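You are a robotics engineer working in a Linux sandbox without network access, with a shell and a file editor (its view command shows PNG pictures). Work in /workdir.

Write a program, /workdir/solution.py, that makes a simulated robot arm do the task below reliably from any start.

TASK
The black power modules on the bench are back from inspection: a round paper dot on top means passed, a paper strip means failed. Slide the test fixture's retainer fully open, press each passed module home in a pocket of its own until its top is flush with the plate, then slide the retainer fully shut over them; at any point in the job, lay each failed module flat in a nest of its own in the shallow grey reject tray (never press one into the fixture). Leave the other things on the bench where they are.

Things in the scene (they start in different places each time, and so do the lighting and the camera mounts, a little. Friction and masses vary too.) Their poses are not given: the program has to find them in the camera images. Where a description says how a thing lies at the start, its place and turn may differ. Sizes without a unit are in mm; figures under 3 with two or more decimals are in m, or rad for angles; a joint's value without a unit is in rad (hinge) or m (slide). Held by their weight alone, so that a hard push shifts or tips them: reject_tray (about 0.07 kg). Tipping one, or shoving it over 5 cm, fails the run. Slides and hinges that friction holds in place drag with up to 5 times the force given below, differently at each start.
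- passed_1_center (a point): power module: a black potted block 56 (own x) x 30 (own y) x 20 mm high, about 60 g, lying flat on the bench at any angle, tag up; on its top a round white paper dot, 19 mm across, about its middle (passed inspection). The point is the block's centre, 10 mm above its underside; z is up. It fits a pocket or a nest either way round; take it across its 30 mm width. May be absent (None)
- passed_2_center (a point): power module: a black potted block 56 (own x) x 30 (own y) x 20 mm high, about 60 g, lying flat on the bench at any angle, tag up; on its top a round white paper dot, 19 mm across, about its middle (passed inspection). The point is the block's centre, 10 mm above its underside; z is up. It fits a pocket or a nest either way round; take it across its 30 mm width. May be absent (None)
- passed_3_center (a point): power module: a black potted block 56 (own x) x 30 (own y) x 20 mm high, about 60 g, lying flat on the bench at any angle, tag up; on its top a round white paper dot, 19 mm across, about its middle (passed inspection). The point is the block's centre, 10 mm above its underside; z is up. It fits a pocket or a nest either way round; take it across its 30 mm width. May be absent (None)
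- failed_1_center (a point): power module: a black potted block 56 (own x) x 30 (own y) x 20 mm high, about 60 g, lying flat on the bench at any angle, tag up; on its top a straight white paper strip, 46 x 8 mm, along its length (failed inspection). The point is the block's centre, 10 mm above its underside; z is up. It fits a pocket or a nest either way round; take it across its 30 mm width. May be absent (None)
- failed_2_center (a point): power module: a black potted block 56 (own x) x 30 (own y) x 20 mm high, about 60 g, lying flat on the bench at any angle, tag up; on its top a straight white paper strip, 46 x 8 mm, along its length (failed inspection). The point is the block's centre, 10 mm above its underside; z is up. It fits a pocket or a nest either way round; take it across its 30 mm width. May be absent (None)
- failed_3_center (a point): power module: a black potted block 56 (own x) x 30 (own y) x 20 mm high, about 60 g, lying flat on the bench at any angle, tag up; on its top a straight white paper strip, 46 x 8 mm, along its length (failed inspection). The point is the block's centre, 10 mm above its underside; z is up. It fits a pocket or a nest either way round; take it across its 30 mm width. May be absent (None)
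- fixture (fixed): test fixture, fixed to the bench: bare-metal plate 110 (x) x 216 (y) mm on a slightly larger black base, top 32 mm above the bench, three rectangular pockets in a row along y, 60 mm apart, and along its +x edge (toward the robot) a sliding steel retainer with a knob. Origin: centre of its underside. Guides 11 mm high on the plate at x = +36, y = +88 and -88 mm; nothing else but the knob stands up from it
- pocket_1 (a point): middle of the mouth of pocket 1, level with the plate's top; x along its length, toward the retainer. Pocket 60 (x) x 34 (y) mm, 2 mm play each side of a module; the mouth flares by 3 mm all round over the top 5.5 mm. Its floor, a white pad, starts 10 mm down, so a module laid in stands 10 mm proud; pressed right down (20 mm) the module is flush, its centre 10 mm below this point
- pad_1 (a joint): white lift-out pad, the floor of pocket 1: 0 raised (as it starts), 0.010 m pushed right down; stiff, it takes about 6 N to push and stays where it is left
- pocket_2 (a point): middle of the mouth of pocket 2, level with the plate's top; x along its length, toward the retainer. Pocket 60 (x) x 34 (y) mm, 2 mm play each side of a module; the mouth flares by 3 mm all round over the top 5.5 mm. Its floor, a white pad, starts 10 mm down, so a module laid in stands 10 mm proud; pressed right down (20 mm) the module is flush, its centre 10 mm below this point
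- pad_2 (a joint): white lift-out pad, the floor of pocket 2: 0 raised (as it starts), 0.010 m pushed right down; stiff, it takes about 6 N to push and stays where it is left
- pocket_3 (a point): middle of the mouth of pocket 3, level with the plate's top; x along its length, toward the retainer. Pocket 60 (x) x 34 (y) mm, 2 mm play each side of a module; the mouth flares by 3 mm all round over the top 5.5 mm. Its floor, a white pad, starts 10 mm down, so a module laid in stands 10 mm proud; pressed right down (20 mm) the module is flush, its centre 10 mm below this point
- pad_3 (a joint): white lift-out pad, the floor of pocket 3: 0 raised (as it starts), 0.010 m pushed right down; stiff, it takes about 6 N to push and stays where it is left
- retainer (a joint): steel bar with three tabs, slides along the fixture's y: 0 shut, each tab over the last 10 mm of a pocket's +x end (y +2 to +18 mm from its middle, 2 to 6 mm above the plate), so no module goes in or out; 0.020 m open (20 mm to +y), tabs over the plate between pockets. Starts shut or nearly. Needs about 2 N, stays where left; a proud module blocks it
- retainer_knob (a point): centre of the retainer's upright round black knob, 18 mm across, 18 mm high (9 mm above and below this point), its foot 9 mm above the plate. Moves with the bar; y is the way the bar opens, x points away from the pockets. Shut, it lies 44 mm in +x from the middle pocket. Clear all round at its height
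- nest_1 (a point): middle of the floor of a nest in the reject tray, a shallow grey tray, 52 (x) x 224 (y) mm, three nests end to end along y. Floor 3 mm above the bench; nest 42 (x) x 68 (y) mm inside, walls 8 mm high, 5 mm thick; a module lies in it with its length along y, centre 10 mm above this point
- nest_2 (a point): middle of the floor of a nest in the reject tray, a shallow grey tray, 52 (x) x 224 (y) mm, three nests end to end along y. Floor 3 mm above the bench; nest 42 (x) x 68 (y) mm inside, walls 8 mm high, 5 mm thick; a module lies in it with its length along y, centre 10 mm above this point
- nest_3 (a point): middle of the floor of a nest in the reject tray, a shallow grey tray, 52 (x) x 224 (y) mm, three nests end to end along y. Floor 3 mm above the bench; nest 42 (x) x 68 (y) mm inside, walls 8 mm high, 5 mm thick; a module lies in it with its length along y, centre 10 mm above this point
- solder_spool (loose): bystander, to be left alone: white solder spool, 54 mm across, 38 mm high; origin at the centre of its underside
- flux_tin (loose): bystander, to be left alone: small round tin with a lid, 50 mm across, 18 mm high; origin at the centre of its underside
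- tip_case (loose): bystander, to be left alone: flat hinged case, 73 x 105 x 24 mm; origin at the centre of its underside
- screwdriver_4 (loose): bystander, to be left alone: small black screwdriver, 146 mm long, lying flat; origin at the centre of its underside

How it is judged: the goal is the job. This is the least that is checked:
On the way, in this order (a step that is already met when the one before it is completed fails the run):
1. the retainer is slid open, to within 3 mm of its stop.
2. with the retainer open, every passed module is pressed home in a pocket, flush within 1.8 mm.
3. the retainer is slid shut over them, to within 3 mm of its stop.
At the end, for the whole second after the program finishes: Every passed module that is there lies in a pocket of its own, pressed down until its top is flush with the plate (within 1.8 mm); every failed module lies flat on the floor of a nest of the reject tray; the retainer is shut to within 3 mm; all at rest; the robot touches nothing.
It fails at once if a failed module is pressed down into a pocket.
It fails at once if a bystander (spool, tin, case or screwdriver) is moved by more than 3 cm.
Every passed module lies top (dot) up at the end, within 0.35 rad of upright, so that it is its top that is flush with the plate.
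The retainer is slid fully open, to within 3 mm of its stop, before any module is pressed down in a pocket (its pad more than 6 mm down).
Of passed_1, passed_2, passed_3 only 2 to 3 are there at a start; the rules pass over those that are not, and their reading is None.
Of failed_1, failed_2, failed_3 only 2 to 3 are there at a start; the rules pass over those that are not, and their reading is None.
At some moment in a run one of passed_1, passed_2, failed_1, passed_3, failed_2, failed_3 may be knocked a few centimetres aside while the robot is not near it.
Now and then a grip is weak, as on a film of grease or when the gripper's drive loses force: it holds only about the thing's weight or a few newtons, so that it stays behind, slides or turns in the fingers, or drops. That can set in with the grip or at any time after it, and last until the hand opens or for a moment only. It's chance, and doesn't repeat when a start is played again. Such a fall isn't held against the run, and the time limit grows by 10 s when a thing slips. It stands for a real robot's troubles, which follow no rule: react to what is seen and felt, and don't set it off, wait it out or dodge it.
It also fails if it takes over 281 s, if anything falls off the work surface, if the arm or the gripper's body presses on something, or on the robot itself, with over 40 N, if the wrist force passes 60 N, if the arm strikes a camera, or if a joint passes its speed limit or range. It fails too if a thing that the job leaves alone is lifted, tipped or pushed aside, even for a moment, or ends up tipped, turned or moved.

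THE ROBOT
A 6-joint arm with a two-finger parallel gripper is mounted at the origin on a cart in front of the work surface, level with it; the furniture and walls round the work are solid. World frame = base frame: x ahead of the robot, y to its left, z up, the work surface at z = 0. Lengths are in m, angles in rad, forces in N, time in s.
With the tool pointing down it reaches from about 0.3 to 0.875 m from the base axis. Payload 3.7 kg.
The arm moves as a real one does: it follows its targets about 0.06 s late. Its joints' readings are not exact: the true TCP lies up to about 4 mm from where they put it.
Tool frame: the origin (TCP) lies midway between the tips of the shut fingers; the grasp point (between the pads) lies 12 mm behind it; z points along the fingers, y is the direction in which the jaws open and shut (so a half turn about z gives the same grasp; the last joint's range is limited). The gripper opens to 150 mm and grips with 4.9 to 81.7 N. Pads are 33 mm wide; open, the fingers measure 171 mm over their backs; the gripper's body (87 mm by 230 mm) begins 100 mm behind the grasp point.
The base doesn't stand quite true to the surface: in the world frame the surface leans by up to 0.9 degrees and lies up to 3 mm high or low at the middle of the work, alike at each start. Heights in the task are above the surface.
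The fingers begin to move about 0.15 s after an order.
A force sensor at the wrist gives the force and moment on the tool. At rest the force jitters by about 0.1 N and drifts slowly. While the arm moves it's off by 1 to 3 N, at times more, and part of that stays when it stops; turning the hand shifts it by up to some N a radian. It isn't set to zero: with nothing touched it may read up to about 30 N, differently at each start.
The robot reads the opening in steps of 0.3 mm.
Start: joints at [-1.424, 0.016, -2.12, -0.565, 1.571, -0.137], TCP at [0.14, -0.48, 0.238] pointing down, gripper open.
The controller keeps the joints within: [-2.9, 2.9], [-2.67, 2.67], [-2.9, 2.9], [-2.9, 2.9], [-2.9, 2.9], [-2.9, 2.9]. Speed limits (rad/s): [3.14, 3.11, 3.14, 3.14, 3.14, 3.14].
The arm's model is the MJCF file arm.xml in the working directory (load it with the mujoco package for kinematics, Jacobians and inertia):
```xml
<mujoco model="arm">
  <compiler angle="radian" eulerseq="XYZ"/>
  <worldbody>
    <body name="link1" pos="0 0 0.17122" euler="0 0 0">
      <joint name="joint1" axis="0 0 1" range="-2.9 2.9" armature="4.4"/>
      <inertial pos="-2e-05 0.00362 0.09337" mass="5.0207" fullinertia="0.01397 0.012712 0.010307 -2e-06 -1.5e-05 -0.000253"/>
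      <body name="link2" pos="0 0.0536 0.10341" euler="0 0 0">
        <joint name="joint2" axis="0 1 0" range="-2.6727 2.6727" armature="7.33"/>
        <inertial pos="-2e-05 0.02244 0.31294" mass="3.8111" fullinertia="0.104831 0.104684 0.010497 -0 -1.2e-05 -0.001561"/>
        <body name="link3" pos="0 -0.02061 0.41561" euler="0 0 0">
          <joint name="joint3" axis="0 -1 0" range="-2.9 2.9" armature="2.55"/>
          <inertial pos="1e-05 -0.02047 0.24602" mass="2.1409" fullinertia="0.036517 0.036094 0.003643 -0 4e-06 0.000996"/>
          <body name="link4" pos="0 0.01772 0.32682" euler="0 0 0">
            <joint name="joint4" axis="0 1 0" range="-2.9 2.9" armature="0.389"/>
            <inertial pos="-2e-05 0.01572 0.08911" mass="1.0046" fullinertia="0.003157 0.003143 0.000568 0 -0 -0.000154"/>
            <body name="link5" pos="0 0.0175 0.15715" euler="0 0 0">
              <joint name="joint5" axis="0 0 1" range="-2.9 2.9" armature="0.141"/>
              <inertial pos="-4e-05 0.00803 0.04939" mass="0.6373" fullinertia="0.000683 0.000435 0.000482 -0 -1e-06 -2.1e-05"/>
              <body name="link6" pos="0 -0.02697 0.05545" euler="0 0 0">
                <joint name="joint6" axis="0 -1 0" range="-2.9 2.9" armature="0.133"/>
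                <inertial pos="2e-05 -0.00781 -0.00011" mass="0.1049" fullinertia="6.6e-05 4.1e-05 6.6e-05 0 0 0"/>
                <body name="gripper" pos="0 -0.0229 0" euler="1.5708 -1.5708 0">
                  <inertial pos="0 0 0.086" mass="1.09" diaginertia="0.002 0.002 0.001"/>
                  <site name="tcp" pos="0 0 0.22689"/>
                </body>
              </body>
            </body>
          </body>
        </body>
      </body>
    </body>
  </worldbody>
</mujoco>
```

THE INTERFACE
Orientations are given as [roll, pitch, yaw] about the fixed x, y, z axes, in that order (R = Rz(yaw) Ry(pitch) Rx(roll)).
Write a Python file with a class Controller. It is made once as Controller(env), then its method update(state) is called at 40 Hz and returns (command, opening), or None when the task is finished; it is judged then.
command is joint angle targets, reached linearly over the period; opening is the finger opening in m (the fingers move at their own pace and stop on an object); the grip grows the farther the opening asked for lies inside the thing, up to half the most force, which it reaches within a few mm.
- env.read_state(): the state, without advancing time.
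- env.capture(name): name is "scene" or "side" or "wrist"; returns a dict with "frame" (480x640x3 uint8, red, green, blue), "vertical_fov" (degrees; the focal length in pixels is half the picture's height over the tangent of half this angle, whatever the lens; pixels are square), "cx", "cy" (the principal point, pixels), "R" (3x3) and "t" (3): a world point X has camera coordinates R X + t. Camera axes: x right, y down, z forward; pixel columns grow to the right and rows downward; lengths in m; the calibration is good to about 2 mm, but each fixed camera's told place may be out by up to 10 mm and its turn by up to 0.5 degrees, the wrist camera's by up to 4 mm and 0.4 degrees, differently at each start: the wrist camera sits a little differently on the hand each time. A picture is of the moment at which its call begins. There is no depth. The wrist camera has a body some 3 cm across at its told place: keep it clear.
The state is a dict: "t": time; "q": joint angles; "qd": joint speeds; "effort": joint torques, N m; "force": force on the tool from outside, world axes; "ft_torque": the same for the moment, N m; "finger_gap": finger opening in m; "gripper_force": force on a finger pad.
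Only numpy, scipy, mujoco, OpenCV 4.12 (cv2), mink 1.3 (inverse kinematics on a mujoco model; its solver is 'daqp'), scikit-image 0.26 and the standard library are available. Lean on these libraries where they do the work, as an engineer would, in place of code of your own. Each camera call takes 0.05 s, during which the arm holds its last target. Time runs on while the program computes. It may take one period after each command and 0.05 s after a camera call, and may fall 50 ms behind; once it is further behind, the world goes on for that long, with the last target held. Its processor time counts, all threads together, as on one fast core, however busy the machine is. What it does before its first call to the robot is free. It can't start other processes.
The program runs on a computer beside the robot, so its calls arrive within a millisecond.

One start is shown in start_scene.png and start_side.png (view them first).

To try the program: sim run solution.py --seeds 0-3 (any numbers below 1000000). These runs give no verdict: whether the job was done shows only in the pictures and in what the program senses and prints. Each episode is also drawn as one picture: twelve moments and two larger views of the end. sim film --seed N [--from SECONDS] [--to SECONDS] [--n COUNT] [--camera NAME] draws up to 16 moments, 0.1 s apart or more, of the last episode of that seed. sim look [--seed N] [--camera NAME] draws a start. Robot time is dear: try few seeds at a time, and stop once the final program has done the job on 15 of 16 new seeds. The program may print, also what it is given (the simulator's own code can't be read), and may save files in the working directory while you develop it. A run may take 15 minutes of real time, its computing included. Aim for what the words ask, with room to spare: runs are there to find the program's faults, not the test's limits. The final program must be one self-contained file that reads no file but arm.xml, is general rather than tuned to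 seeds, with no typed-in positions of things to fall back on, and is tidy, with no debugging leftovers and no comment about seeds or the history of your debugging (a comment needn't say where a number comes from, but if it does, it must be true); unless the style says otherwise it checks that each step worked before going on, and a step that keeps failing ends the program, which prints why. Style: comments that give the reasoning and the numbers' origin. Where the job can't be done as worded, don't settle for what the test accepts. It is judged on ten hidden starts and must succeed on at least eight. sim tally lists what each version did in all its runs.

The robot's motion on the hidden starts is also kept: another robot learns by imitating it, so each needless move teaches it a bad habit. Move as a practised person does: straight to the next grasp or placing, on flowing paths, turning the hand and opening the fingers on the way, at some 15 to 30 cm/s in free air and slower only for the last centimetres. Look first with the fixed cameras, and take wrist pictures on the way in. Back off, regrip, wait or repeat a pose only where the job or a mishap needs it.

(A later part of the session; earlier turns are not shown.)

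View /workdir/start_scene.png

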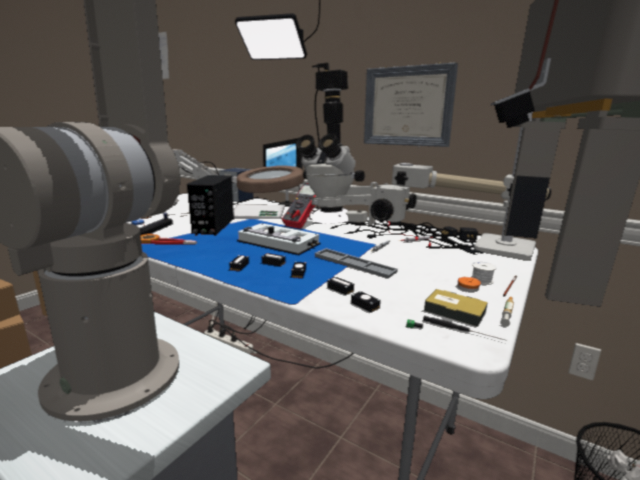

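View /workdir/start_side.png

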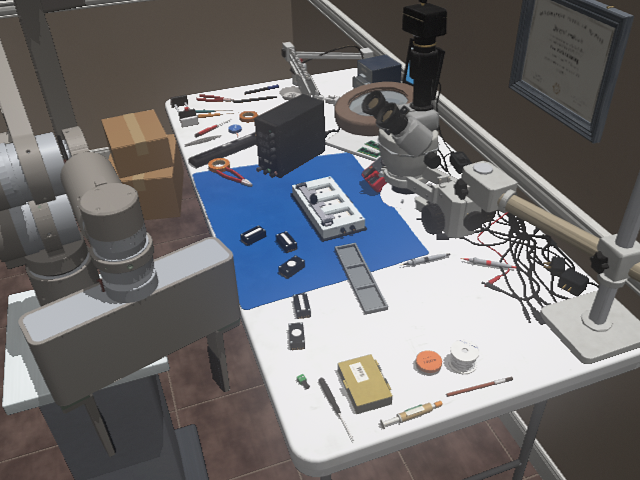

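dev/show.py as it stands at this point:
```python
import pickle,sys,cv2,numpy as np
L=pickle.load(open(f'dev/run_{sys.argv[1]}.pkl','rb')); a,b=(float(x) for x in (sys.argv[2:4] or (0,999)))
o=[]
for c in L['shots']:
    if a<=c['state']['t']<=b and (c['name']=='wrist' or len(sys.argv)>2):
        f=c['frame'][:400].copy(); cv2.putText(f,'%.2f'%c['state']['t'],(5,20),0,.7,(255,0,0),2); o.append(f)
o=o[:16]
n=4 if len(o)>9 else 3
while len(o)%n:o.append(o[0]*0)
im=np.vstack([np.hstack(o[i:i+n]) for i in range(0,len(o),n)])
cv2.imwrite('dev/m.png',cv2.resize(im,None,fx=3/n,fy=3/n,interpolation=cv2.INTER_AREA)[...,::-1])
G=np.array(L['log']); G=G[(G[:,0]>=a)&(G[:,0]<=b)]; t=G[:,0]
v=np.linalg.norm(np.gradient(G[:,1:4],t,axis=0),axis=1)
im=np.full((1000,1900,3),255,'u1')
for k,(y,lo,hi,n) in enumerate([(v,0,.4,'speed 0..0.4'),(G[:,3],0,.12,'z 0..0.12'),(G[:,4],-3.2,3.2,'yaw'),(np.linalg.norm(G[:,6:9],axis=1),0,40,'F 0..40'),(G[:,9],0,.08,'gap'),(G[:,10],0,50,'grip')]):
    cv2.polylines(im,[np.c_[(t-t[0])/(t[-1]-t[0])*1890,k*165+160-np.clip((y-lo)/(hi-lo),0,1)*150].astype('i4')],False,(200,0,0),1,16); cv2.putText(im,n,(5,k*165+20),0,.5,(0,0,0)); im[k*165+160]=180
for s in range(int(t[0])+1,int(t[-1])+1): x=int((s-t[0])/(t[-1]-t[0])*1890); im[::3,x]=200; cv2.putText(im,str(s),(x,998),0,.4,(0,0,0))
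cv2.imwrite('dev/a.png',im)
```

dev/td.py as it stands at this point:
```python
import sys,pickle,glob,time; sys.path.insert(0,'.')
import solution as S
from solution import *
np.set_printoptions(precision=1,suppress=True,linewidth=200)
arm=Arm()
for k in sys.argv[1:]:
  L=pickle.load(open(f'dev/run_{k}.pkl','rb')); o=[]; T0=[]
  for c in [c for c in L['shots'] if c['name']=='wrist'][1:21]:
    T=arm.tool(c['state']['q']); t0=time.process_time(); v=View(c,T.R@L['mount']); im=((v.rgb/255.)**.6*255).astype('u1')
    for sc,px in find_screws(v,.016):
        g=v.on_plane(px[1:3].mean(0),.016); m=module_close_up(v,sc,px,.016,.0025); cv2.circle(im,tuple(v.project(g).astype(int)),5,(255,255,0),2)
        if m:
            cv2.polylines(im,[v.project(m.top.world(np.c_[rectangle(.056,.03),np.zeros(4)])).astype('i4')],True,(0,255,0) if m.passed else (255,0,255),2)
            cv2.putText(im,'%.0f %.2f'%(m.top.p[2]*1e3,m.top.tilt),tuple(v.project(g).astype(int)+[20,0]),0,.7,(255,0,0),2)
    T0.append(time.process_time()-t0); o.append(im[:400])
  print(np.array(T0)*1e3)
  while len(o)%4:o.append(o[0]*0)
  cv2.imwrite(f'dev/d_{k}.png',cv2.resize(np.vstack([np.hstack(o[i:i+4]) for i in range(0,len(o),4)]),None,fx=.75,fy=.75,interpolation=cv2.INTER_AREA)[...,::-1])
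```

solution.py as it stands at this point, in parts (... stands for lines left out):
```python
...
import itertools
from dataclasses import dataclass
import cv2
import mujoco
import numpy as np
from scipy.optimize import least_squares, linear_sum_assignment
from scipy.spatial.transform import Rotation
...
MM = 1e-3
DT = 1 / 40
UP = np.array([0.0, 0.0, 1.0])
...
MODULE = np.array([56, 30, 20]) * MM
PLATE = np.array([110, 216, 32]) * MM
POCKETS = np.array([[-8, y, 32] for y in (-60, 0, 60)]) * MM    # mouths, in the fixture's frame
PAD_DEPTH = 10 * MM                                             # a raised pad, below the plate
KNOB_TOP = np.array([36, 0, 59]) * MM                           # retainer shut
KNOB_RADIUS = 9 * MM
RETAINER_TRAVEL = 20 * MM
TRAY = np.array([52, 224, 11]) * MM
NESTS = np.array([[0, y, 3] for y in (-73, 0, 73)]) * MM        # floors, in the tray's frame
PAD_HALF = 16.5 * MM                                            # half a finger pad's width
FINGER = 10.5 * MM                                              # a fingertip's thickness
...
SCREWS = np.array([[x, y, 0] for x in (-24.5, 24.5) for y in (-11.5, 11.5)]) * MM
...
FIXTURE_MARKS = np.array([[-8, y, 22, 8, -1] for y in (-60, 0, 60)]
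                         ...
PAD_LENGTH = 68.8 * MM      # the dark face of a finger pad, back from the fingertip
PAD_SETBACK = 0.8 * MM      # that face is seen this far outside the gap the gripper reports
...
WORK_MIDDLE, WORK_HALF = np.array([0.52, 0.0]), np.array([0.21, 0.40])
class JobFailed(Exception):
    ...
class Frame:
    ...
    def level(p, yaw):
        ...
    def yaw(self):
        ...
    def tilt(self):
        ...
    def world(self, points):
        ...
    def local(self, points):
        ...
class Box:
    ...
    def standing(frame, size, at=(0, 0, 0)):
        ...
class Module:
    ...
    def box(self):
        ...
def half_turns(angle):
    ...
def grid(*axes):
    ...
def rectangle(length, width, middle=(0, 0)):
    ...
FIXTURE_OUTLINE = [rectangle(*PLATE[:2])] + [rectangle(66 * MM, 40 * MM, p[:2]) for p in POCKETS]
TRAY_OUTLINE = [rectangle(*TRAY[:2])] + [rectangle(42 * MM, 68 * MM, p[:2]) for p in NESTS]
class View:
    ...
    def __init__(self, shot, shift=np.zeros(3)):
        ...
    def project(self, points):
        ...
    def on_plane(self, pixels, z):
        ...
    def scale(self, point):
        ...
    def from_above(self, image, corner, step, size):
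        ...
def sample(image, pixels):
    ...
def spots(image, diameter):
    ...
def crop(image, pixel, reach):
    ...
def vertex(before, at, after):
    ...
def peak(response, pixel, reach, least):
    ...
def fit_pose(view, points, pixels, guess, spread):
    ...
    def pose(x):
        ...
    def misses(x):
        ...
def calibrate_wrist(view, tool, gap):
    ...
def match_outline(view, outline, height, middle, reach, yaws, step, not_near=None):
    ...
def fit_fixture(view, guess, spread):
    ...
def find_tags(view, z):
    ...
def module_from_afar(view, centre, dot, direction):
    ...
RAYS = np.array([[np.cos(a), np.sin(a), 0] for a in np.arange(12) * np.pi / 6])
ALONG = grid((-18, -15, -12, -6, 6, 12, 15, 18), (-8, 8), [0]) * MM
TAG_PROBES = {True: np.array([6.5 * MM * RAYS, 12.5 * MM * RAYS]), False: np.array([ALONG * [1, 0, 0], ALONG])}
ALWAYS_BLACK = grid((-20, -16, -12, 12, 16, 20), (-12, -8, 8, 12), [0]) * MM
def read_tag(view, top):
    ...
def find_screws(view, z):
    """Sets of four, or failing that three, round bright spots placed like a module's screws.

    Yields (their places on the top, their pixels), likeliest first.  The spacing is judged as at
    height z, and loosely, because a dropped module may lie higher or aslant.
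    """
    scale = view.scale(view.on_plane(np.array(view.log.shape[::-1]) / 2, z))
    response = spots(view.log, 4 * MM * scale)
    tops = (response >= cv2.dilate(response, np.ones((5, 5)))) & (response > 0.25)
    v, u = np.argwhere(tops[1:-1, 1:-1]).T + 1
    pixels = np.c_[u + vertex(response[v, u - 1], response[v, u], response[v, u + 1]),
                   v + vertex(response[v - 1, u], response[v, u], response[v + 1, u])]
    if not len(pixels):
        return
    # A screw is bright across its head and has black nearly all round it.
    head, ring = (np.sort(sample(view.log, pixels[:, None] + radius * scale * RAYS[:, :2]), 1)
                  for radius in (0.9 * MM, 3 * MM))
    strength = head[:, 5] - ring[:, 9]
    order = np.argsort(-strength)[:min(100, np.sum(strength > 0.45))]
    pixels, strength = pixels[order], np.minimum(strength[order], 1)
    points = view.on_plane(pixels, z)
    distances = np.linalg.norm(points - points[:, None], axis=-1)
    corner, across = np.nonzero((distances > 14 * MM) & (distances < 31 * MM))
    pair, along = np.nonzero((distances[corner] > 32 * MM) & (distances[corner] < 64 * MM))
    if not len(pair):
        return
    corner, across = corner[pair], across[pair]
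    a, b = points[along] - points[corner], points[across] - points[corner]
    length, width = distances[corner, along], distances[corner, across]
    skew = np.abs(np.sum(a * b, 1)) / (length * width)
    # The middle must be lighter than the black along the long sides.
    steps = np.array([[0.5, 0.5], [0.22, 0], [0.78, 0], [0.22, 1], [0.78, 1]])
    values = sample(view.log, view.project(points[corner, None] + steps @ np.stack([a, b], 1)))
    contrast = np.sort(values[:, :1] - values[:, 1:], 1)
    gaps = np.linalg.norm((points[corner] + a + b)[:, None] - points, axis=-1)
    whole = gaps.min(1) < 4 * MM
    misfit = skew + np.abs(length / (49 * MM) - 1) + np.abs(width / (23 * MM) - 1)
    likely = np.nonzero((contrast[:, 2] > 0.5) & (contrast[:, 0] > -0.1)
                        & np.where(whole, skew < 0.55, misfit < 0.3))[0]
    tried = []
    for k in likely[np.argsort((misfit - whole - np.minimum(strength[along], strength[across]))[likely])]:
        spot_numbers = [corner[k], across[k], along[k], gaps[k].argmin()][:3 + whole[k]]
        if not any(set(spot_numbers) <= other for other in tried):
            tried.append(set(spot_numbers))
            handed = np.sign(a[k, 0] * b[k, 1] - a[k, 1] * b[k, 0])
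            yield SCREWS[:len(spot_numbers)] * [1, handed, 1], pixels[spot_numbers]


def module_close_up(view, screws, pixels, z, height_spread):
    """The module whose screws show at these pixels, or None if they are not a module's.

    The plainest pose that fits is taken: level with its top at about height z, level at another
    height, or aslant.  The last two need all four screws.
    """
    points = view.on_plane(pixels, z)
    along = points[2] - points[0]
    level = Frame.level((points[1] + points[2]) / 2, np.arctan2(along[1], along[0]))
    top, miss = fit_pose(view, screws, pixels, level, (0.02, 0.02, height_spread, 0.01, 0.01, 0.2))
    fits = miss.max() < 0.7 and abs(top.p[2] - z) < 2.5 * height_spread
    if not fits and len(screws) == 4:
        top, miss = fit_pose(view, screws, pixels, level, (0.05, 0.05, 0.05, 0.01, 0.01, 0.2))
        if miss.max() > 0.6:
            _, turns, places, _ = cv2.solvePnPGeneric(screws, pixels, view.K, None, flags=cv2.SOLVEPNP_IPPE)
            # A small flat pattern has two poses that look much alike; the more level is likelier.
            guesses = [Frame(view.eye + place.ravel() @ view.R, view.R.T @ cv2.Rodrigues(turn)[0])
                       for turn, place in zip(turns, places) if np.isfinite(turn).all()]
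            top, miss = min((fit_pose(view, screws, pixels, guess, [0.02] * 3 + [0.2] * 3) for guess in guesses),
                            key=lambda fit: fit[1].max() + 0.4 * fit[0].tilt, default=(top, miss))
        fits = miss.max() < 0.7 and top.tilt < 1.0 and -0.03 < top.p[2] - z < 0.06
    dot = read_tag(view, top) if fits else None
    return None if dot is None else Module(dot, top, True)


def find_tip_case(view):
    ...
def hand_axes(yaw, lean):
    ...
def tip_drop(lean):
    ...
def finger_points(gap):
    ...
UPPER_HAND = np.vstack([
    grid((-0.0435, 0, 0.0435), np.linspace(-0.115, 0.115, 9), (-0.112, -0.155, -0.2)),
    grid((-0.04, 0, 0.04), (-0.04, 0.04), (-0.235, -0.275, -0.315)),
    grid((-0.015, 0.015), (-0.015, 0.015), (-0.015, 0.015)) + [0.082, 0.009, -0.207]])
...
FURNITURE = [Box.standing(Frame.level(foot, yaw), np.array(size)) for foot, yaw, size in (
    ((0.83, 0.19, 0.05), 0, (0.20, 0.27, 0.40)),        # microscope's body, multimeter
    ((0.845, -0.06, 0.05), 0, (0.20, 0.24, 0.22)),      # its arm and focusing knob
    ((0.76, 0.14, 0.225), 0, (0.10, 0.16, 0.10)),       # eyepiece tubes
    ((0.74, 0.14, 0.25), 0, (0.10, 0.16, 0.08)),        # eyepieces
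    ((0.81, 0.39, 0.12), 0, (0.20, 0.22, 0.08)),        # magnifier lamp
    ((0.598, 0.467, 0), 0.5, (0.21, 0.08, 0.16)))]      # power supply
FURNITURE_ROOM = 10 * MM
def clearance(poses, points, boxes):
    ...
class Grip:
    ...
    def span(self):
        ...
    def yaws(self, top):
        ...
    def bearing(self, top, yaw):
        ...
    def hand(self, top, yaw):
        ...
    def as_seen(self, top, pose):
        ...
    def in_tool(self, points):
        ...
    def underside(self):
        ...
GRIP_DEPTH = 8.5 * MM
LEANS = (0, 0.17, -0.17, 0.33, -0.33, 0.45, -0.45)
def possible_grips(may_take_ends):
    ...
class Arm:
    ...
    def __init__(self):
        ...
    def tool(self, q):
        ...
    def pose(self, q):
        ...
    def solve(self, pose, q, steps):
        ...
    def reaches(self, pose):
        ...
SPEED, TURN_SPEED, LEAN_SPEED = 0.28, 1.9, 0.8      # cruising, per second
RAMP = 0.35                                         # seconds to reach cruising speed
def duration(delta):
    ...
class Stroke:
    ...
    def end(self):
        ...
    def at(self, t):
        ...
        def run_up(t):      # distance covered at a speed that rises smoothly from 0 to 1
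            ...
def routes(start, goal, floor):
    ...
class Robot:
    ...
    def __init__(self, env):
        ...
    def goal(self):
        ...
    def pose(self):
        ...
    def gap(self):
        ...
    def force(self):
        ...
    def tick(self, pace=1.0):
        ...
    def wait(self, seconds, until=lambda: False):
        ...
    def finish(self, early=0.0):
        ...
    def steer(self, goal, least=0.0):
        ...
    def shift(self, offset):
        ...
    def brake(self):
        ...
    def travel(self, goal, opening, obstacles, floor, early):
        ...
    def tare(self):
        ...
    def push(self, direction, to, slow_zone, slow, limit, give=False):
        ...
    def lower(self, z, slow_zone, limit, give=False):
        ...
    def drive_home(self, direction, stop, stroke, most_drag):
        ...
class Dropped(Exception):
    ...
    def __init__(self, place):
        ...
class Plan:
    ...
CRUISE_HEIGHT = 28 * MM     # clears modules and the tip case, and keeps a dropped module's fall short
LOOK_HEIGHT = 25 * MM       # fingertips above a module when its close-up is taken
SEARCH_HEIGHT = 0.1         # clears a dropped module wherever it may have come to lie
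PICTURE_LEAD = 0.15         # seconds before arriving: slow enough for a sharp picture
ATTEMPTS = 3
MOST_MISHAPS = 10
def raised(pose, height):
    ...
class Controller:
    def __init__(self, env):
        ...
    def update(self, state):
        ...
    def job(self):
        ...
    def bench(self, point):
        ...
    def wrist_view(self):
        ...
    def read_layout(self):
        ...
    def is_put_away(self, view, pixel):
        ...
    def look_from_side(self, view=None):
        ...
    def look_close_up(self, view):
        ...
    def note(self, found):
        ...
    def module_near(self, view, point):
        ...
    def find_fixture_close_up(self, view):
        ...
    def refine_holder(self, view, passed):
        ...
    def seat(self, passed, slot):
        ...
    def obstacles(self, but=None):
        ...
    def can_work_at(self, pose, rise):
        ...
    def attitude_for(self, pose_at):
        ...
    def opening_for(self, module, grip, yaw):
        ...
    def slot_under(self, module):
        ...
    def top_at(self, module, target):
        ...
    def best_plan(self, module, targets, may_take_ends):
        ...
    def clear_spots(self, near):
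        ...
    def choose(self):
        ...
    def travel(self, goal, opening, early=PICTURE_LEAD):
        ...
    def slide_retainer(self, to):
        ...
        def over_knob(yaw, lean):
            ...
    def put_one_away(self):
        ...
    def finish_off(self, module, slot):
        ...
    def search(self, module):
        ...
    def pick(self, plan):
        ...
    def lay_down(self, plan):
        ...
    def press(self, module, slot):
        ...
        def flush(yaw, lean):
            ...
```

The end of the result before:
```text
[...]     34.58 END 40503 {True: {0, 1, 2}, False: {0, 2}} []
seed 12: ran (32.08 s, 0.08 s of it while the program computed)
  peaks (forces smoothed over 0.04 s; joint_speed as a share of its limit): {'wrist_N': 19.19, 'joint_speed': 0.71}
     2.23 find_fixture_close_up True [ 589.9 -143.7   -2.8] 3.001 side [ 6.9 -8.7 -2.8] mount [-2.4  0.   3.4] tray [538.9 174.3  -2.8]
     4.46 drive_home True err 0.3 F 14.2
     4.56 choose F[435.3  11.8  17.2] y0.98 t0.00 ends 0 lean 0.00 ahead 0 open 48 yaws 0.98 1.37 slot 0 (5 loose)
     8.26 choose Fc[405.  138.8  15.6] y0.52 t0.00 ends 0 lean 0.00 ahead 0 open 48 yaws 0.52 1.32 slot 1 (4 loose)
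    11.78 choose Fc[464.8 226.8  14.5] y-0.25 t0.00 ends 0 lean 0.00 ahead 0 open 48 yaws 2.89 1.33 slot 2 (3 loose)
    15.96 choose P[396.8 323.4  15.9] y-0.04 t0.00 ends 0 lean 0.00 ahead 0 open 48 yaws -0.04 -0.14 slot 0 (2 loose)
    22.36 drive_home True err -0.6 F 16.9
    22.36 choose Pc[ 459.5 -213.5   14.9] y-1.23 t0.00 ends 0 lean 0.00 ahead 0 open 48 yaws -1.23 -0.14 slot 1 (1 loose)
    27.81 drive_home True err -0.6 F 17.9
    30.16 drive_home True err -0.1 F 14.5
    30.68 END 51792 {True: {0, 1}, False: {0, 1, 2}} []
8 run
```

```bash
cd /workdir; cat > dev/pick.py <<'E'
import sys,pickle; sys.path.insert(0,'.')
from solution import *
o=[];arm=Arm()
for a in sys.argv[1:]:
    k,t=a.split(':'); L=pickle.load(open(f'dev/run_{k}.pkl','rb'))
    c=min([c for c in L['shots'] if c['name']=='wrist'],key=lambda c:abs(c['state']['t']-float(t)))
    im=((c['frame']/255.)**.6*255).astype('u1'); v=View(c,arm.tool(c['state']['q']).R@L['mount'])
    im=cv2.resize(im[100:400,160:460],None,fx=1.6,fy=1.6,interpolation=cv2.INTER_CUBIC); cv2.putText(im,'%s %.2f g%.1f'%(k,c['state']['t'],c['state']['finger_gap']*1e3),(5,20),0,.7,(255,0,0),2); o.append(im)
while len(o)%4:o.append(o[0]*0)
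cv2.imwrite('dev/m.png',np.vstack([np.hstack(o[i:i+4]) for i in range(0,len(o),4)])[...,::-1])
E
python dev/show.py 40503 9 20; python dev/pick.py 67450:7.79 67450:8.44 67450:9.77 67450:20.57 67450:21.59 18245:18.72 75812:8.58 75812:22.06 40503:10.5 40503:12.15 40503:13.03 40503:14.3
```

View /workdir/dev/m.png

View /workdir/dev/a.png

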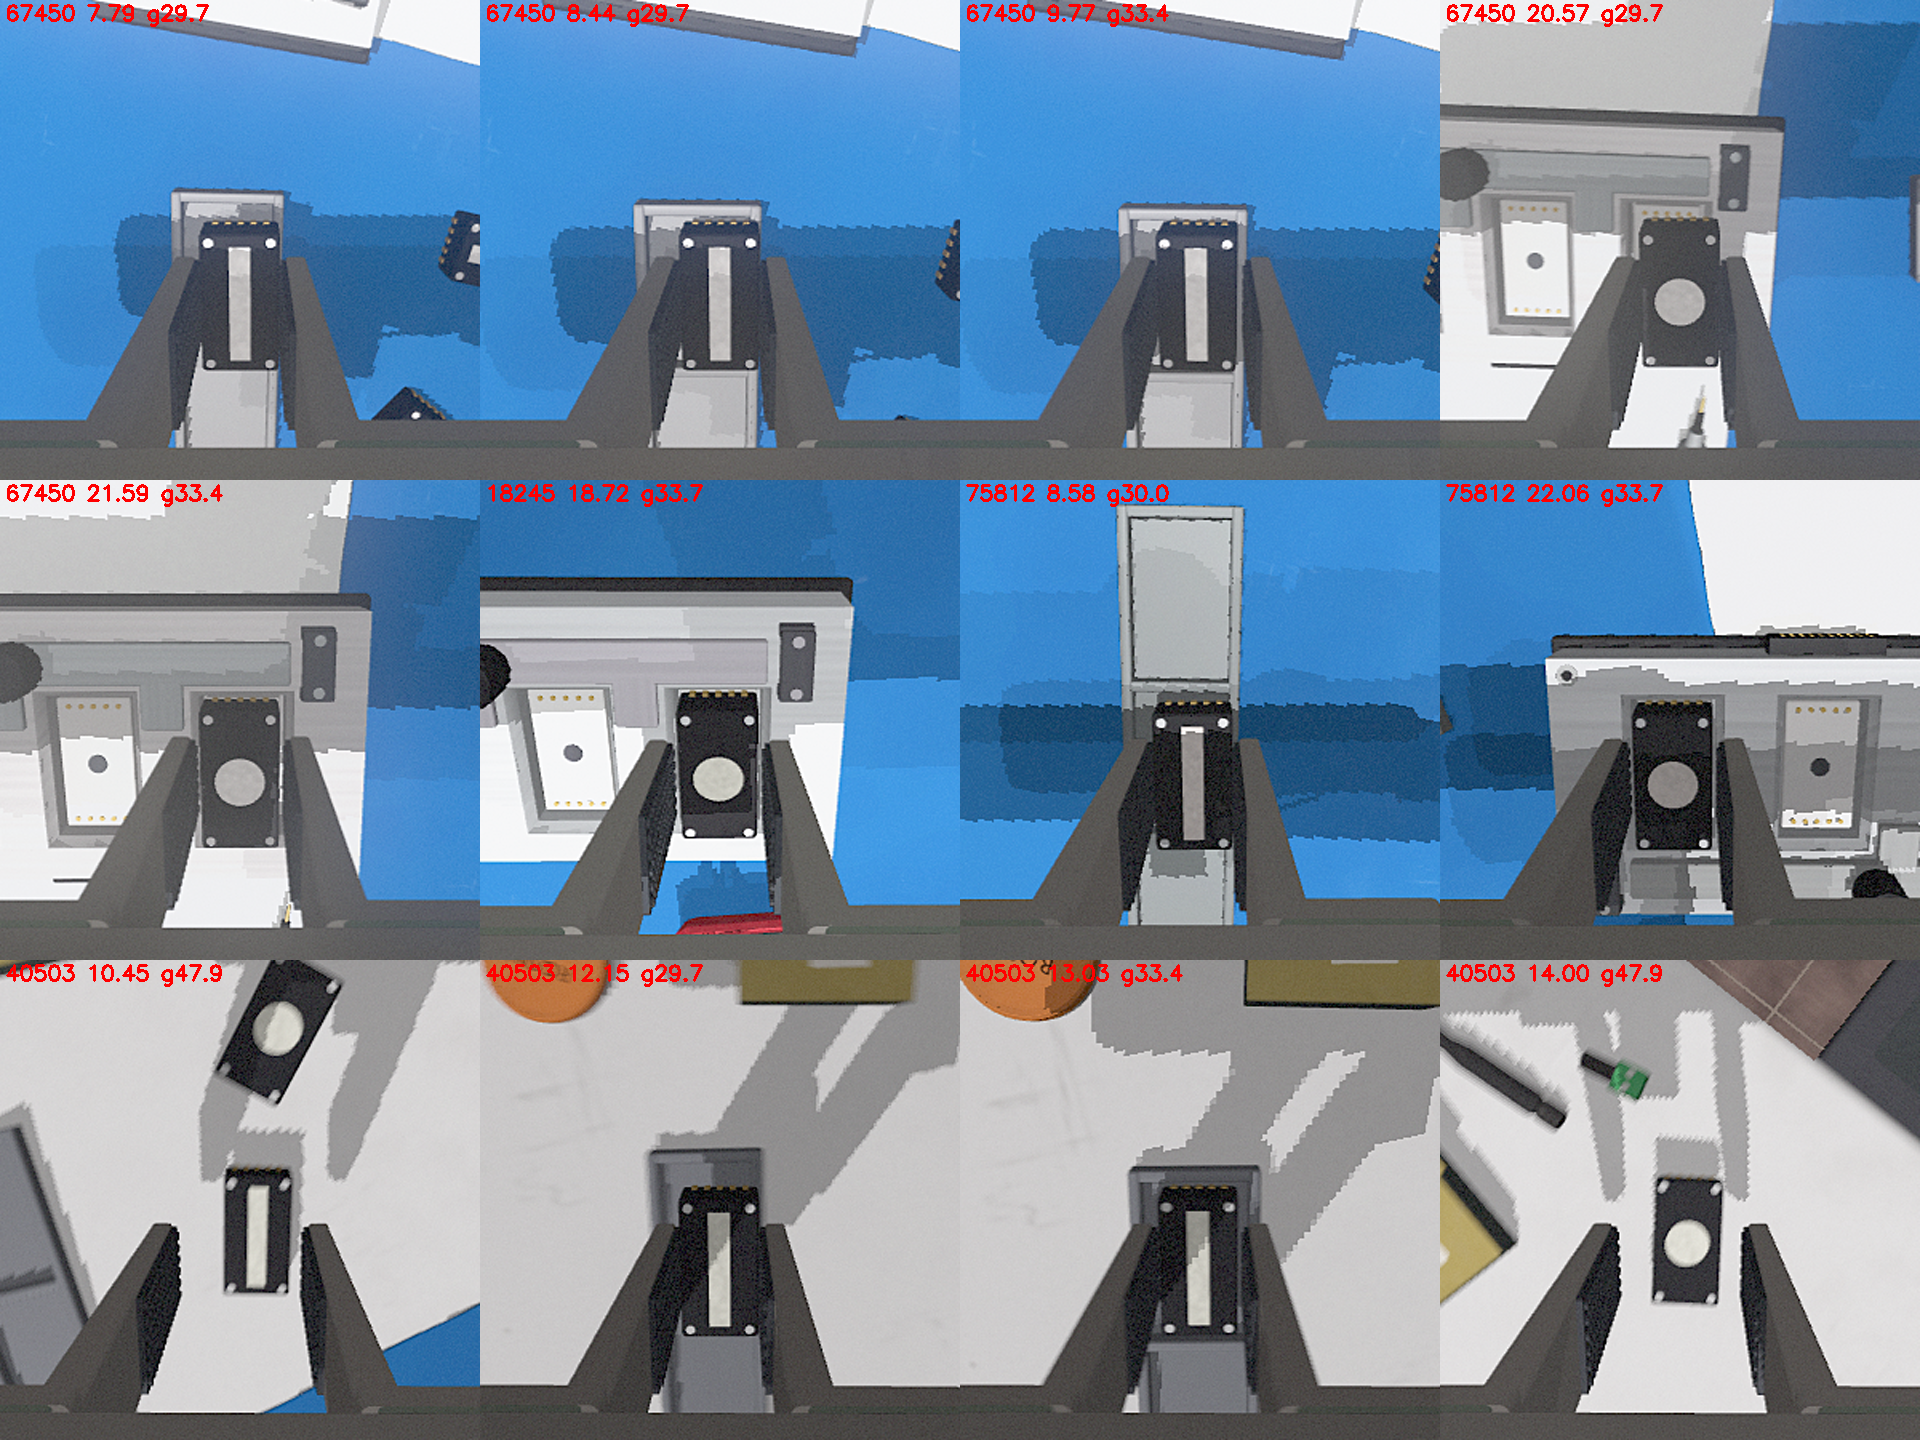

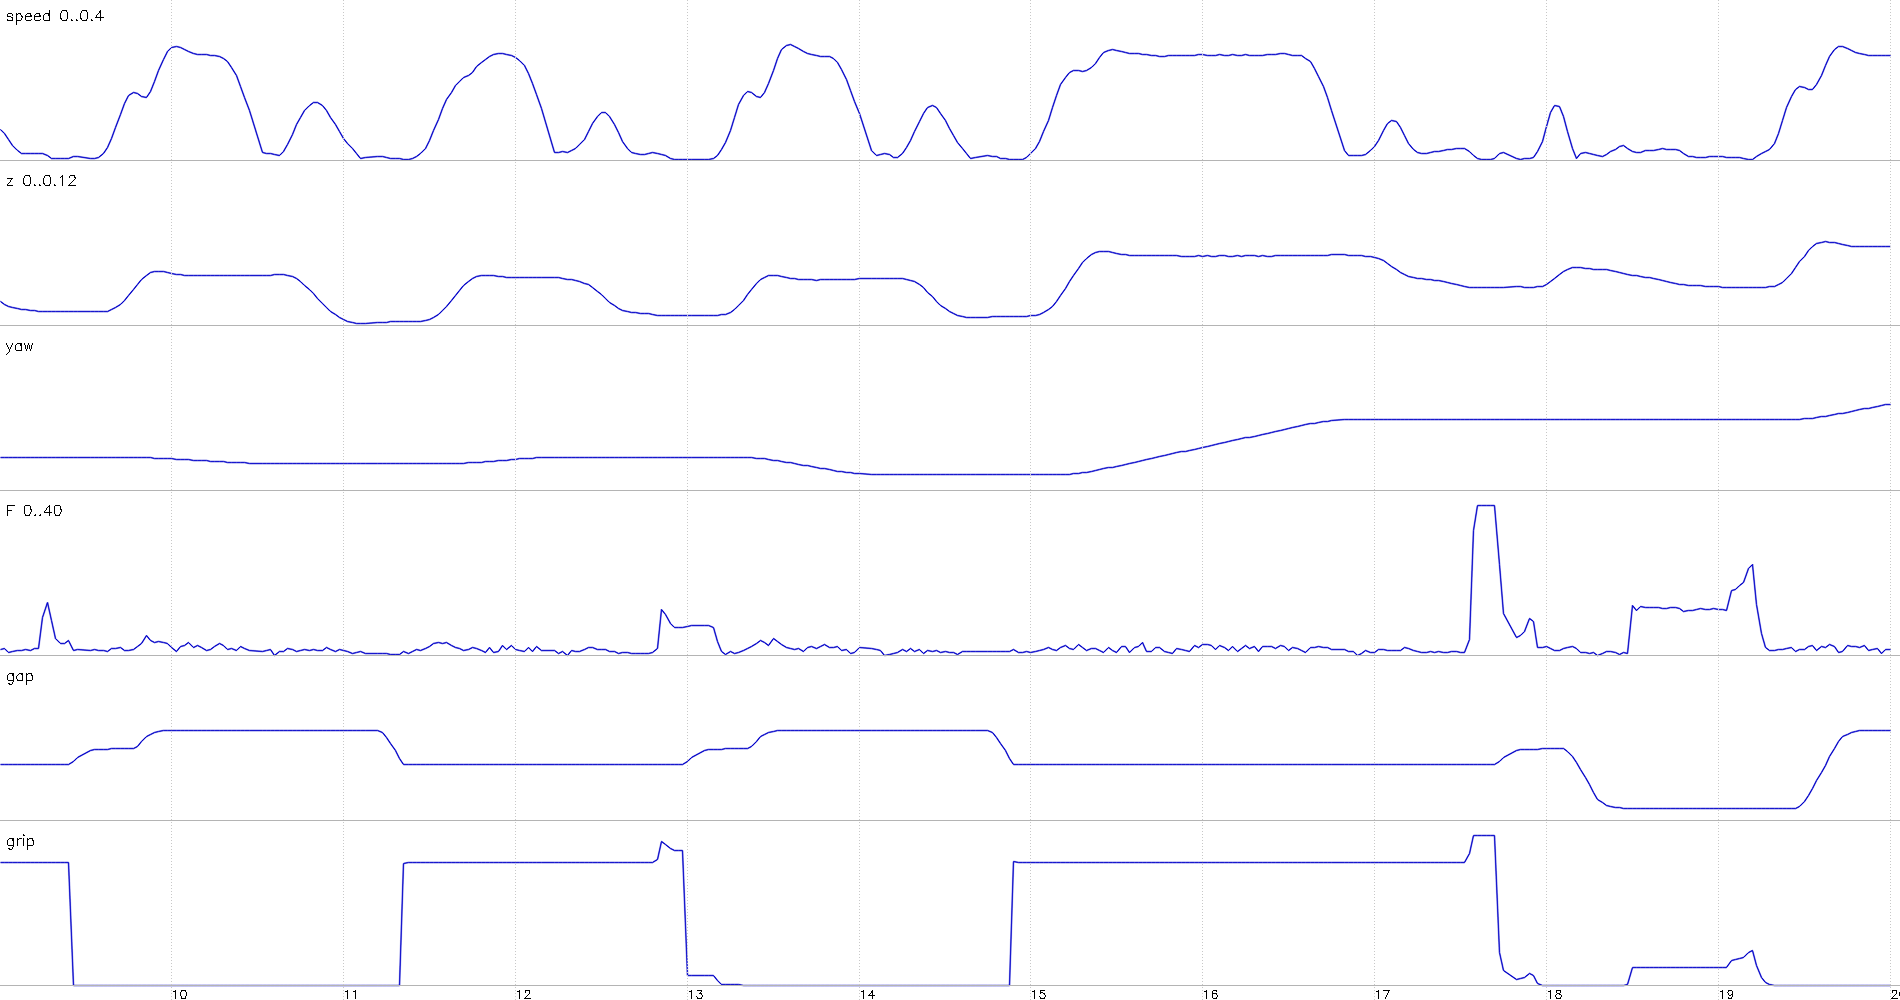

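```bash
cd /workdir; python - <<'E'
s=open('solution.py').read()
def rep(a,b):
    global s
    assert s.count(a)>=1,a
    s=s.replace(a,b)
rep('''    head, ring = (np.sort(sample(view.log, pixels[:, None] + radius * scale * RAYS[:, :2]), 1)
                  for radius in (0.9 * MM, 3 * MM))
    strength = head[:, 5] - ring[:, 9]
''','''    points = view.on_plane(pixels, z)
    head, ring = (np.sort(sample(view.log, view.project(points[:, None] + radius * RAYS)), 1)
                  for radius in (0.9 * MM, 2.9 * MM))
    strength = head[:, 5] - ring[:, 9]
''')
rep("    pixels, strength = pixels[order], np.minimum(strength[order], 1)\n    points = view.on_plane(pixels, z)\n","    pixels, points, strength = pixels[order], points[order], np.minimum(strength[order], 1)\n")
open('solution.py','w').write(s)
E
cat > dev/t2.py <<'E'
import sys,pickle; sys.path.insert(0,'.')
import solution as S
from solution import *
np.set_printoptions(precision=2,suppress=True,linewidth=200)
arm=Arm(); o=[]
for a in '67450:7.79 67450:20.57 67450:21.59 18245:18.72 75812:8.58 75812:22.06'.split():
    k,t=a.split(':'); L=pickle.load(open(f'dev/run_{k}.pkl','rb'))
    c=min([c for c in L['shots'] if c['name']=='wrist'],key=lambda c:abs(c['state']['t']-float(t)))
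    T=arm.tool(c['state']['q']); v=View(c,T.R@L['mount']); z=T.p[2]+.008
    print(a)
    for sc,px in find_screws(v,z):
        m=module_close_up(v,sc,px,z,.0015); print('  ',px.ravel(),m and m.top.p[2]-z)
    r=spots(v.log,4e-3*v.scale(v.on_plane(np.array([320,240]),z)))
    o.append(cv2.resize(np.vstack([v.white[230:350,260:350],np.clip(r*255,0,255).astype('u1')[230:350,260:350]]),None,fx=3.5,fy=3.5,interpolation=0))
cv2.imwrite('dev/m.png',np.hstack(o))
E
python dev/t2.py
cat > dev/t3.py <<'E'
import sys,pickle,glob; sys.path.insert(0,'.')
from solution import *
np.set_printoptions(precision=1,suppress=True,linewidth=200)
arm=Arm()
for k in '67450 75812 40503 43018 20990 42958 91920 51792'.split():
    L=pickle.load(open(f'dev/run_{k}.pkl','rb')); tr=Frame(*L['tray']); print(k,tr.p*1e3)
    for c in [c for c in L['shots'] if c['name']=='wrist'][1:11]:
        T=arm.tool(c['state']['q']); v=View(c,T.R@L['mount'])
        t,s=match_outline(v,TRAY_OUTLINE,TRAY[2],tr.p,.018,tr.yaw+np.arange(-.06,.061,.012),MM)
        if s>.15: print('   %.2f g%.0f'%(c['state']['t'],c['state']['finger_gap']*1e3),tr.local(t.p)[:2]*1e3,'%.3f s%.2f'%(t.yaw-tr.yaw,s))
E
python dev/t3.py
```

View /workdir/dev/m.png

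```text
67450:7.79
   [291.38 326.77 328.31 326.86 289.6  251.5  328.77 251.49] 0.00042716827614074776
   [457.02 242.01 446.8  271.94 521.98 256.86 510.44 285.92] None
   [510.44 285.92 521.98 256.86 435.45 261.82 443.57 237.28] None
   [521.98 256.86 510.44 285.92 441.59 243.64] None
67450:20.57
   [328.7  249.52 289.56 249.58 328.25 324.74 291.02 324.84] 0.000273489251349901
   [585.92 223.24 582.59 253.96 481.28 232.06 477.11 259.02] None
67450:21.59
   [289.53 249.63 328.66 249.55 291.39 325.35 328.28 325.08] 0.0005183913134868615
   [509.04 262.79 514.25 232.69 585.34 252.31 595.13 221.16] -0.014807734049801569
   [542.14 204.83 514.25 232.69 585.34 252.31] None
18245:18.72
   [288.03 249.99 327.9  249.81 291.2  319.85 327.27 319.62] -0.0012953923172595652
   [282.65 289.38 291.2  319.85 327.9  249.81 334.07 285.28] None
   [334.38 303.12 291.2  319.85 327.9  249.81 281.91 274.1 ] None
   [334.07 285.28 327.27 319.62 288.03 249.99 282.65 289.38] None
   [334.58 316.17 334.07 285.28 283.48 303.77 281.91 274.1 ] None
   [282.39 281.16 291.2  319.85 327.9  249.81 334.51 296.35] None
   [327.9  249.81 288.03 249.99 334.58 316.17] None
   [283.48 303.77 282.39 281.16 334.58 316.17 334.51 296.35] None
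   [334.58 316.17 291.2  319.85 327.9  249.81] None
   [291.2  319.85 334.58 316.17 288.03 249.99] None
   [327.27 319.62 334.51 296.35 282.39 281.16 288.03 249.99] None
   [283.15 296.09 281.91 274.1  334.58 316.17 334.51 296.35] None
75812:8.58
   [285.17 251.52 323.92 251.43 287.58 326.68 324.26 326.39] -0.00036543856512159106
   [481.99 183.57 516.26 167.73 506.05 249.01 538.76 234.73] None
   [280.17 324.15 324.26 326.39 285.17 251.52] None
   [287.58 326.68 324.26 326.39 299.46 255.31] None
   [285.17 251.52 323.92 251.43 280.17 324.15] None
   [324.26 326.39 287.58 326.68 331.39 240.77] None
   [324.26 326.39 280.17 324.15 323.92 251.43] None
75812:22.06
   [285.   251.46 324.05 251.35 287.41 326.69 324.28 326.66] 0.00022170252061732426
   [125.44 244.85 109.5  211.28  57.75 266.51  40.6  234.  ] -0.02044751664737033
   [125.44 244.85 109.5  211.28  43.13 271.77  29.14 245.64] None
   [279.56 287.61 285.   251.46 330.76 306.87 331.26 273.2 ] None
   [330.76 306.87 319.71 333.36 285.   251.46 279.18 280.25] None
   [330.76 306.87 287.41 326.69 324.05 251.35 278.9  273.13] None
   [331.26 273.2  285.   251.46 324.28 326.66 280.13 302.87] None
   [279.56 287.61 287.41 326.69 324.05 251.35 331.   292.99] None
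   [331.   292.99 319.71 333.36 285.   251.46 279.83 294.99] None
   [324.05 251.35 285.   251.46 319.71 333.36] None
   [330.74 332.56 330.76 306.87 280.13 302.87 278.9  273.13] None
   [324.05 251.35 331.26 273.2  280.13 302.87 287.41 326.69] None
   [324.05 251.35 285.   251.46 330.74 332.56] None
   [125.44 244.85 109.5  211.28  39.53 265.51] None
67450 [556.3 126.9  -4.6]
   2.27 g30 [ 5.5 -7.4] -0.012 s0.50
   7.79 g30 [ 2.  -4.6] -0.000 s0.26
   8.44 g30 [-0.2 -1. ] 0.024 s0.27
   9.09 g30 [-0.2 -1. ] 0.024 s0.27
   9.77 g33 [ 0.5 -2.2] 0.012 s0.33
   10.87 g48 [-0.7 -2.9] 0.012 s0.77
   12.84 g30 [ 0.5 -2.2] -0.000 s0.46
   13.72 g33 [-1.6 -2.7] 0.012 s0.50
   14.47 g48 [-0.7 -2.9] -0.000 s0.47
75812 [574.  174.1  -4.9]
   2.33 g30 [ 0.  -5.1] -0.024 s0.38
   8.58 g30 [-1.6  2.3] -0.012 s0.50
   9.46 g34 [0.2 1. ] -0.012 s0.50
   10.88 g48 [-7.3 -0.7] -0.000 s0.53
   12.78 g30 [-1.   0.2] 0.012 s0.22
   13.66 g33 [-2.2 -0.6] 0.036 s0.31
   17.21 g56 [0. 0.] -0.000 s0.52
   18.13 g60 [-2.4  3.5] -0.000 s0.59
40503 [ 588.6 -147.6   -4.5]
   3.30 g30 [0.1 8.2] 0.036 s0.57
   6.58 g48 [ 0.5 -1.9] 0.060 s0.50
   8.57 g30 [0. 0.] -0.000 s0.55
   9.45 g33 [-1.  -0.2] -0.000 s0.61
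   10.45 g48 [-5.4 -7.5] -0.000 s0.42
   12.15 g30 [-2.4 -2.6] 0.036 s0.28
   13.03 g33 [2.9 0.7] 0.012 s0.28
   16.75 g30 [-1.7 -1.4] -0.012 s0.66
   17.75 g33 [ 0.5 -1.9] 0.036 s0.57
43018 [ 606.  -177.2   -3.9]
   2.95 g30 [-2.1  3.6] 0.036 s0.65
   7.65 g48 [-6.4 -2.9] 0.012 s0.67
   9.75 g30 [0. 0.] 0.012 s0.48
   10.57 g33 [ 0.3 -1. ] 0.012 s0.53
   11.72 g48 [-0.7 -1.2] 0.012 s0.29
   13.75 g30 [1.  0.3] 0.012 s0.59
   14.57 g33 [1.  0.3] 0.000 s0.62
   19.77 g56 [0. 0.] 0.000 s0.63
   20.65 g60 [-1.  -0.3] -0.012 s0.64
20990 [630.5 162.   -4.2]
   2.21 g30 [-10.6  -7.5] 0.060 s0.31
   7.88 g56 [-2.9 -1.1] -0.012 s0.60
   8.73 g60 [ 1.  -0.9] -0.012 s0.72
   12.31 g55 [0. 0.] -0.024 s0.63
   13.16 g59 [1. 0.] -0.012 s0.68
   14.23 g74 [-3.  -0.1] -0.012 s0.40
   16.31 g55 [0. 0.] -0.000 s0.64
   17.16 g59 [0.7 5. ] -0.012 s0.66
42958 [ 573.3 -101.3   -3.9]
   3.29 g30 [-3.1  4.7] -0.012 s0.47
   9.32 g30 [-0.8  1.2] -0.012 s0.59
   10.19 g33 [-1.2 -0.8] 0.000 s0.62
   11.07 g48 [-1.   0.2] -0.012 s0.74
   12.69 g30 [0. 0.] 0.000 s0.50
   13.57 g33 [-2.   0.4] 0.024 s0.50
   14.67 g48 [-2.2 -0.6] 0.000 s0.77
   16.59 g29 [-1.   0.2] -0.012 s0.61
   17.59 g33 [-1.8  1.4] 0.000 s0.50
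91920 [ 592.1 -144.2   -4.3]
   3.23 g30 [1.7 4.1] 0.036 s0.50
   7.50 g48 [-4.7 -5.3] -0.024 s0.81
   9.30 g30 [0.9 1.1] -0.012 s0.54
   10.18 g33 [1.9 1.1] -0.036 s0.56
   11.18 g48 [-7.7 -5.5] 0.024 s0.23
   12.88 g30 [0. 0.] -0.000 s0.33
   13.75 g34 [ 7.  -0.6] -0.048 s0.29
   14.97 g48 [-0.9 -1.1] -0.024 s0.70
   18.77 g33 [-1.3  4.9] 0.060 s0.16
51792 [542.9 184.3  -4.5]
   2.23 g30 [6.6 2.6] 0.012 s0.63
   5.71 g48 [ 3.6 -2.2] -0.024 s0.43
   7.38 g30 [ 2.2 -0.5] -0.012 s0.59
   8.26 g33 [ 2.4 -1.5] -0.000 s0.58
   9.11 g48 [ 0.5 -1.9] -0.000 s0.57
   10.91 g30 [0. 0.] -0.000 s0.54
   11.78 g34 [0. 0.] -0.024 s0.52
   13.01 g48 [-4.1  0. ] -0.000 s0.25
   15.08 g30 [3.9 0.9] 0.036 s0.26
   15.96 g33 [-1.2  0.7] -0.024 s0.30
```

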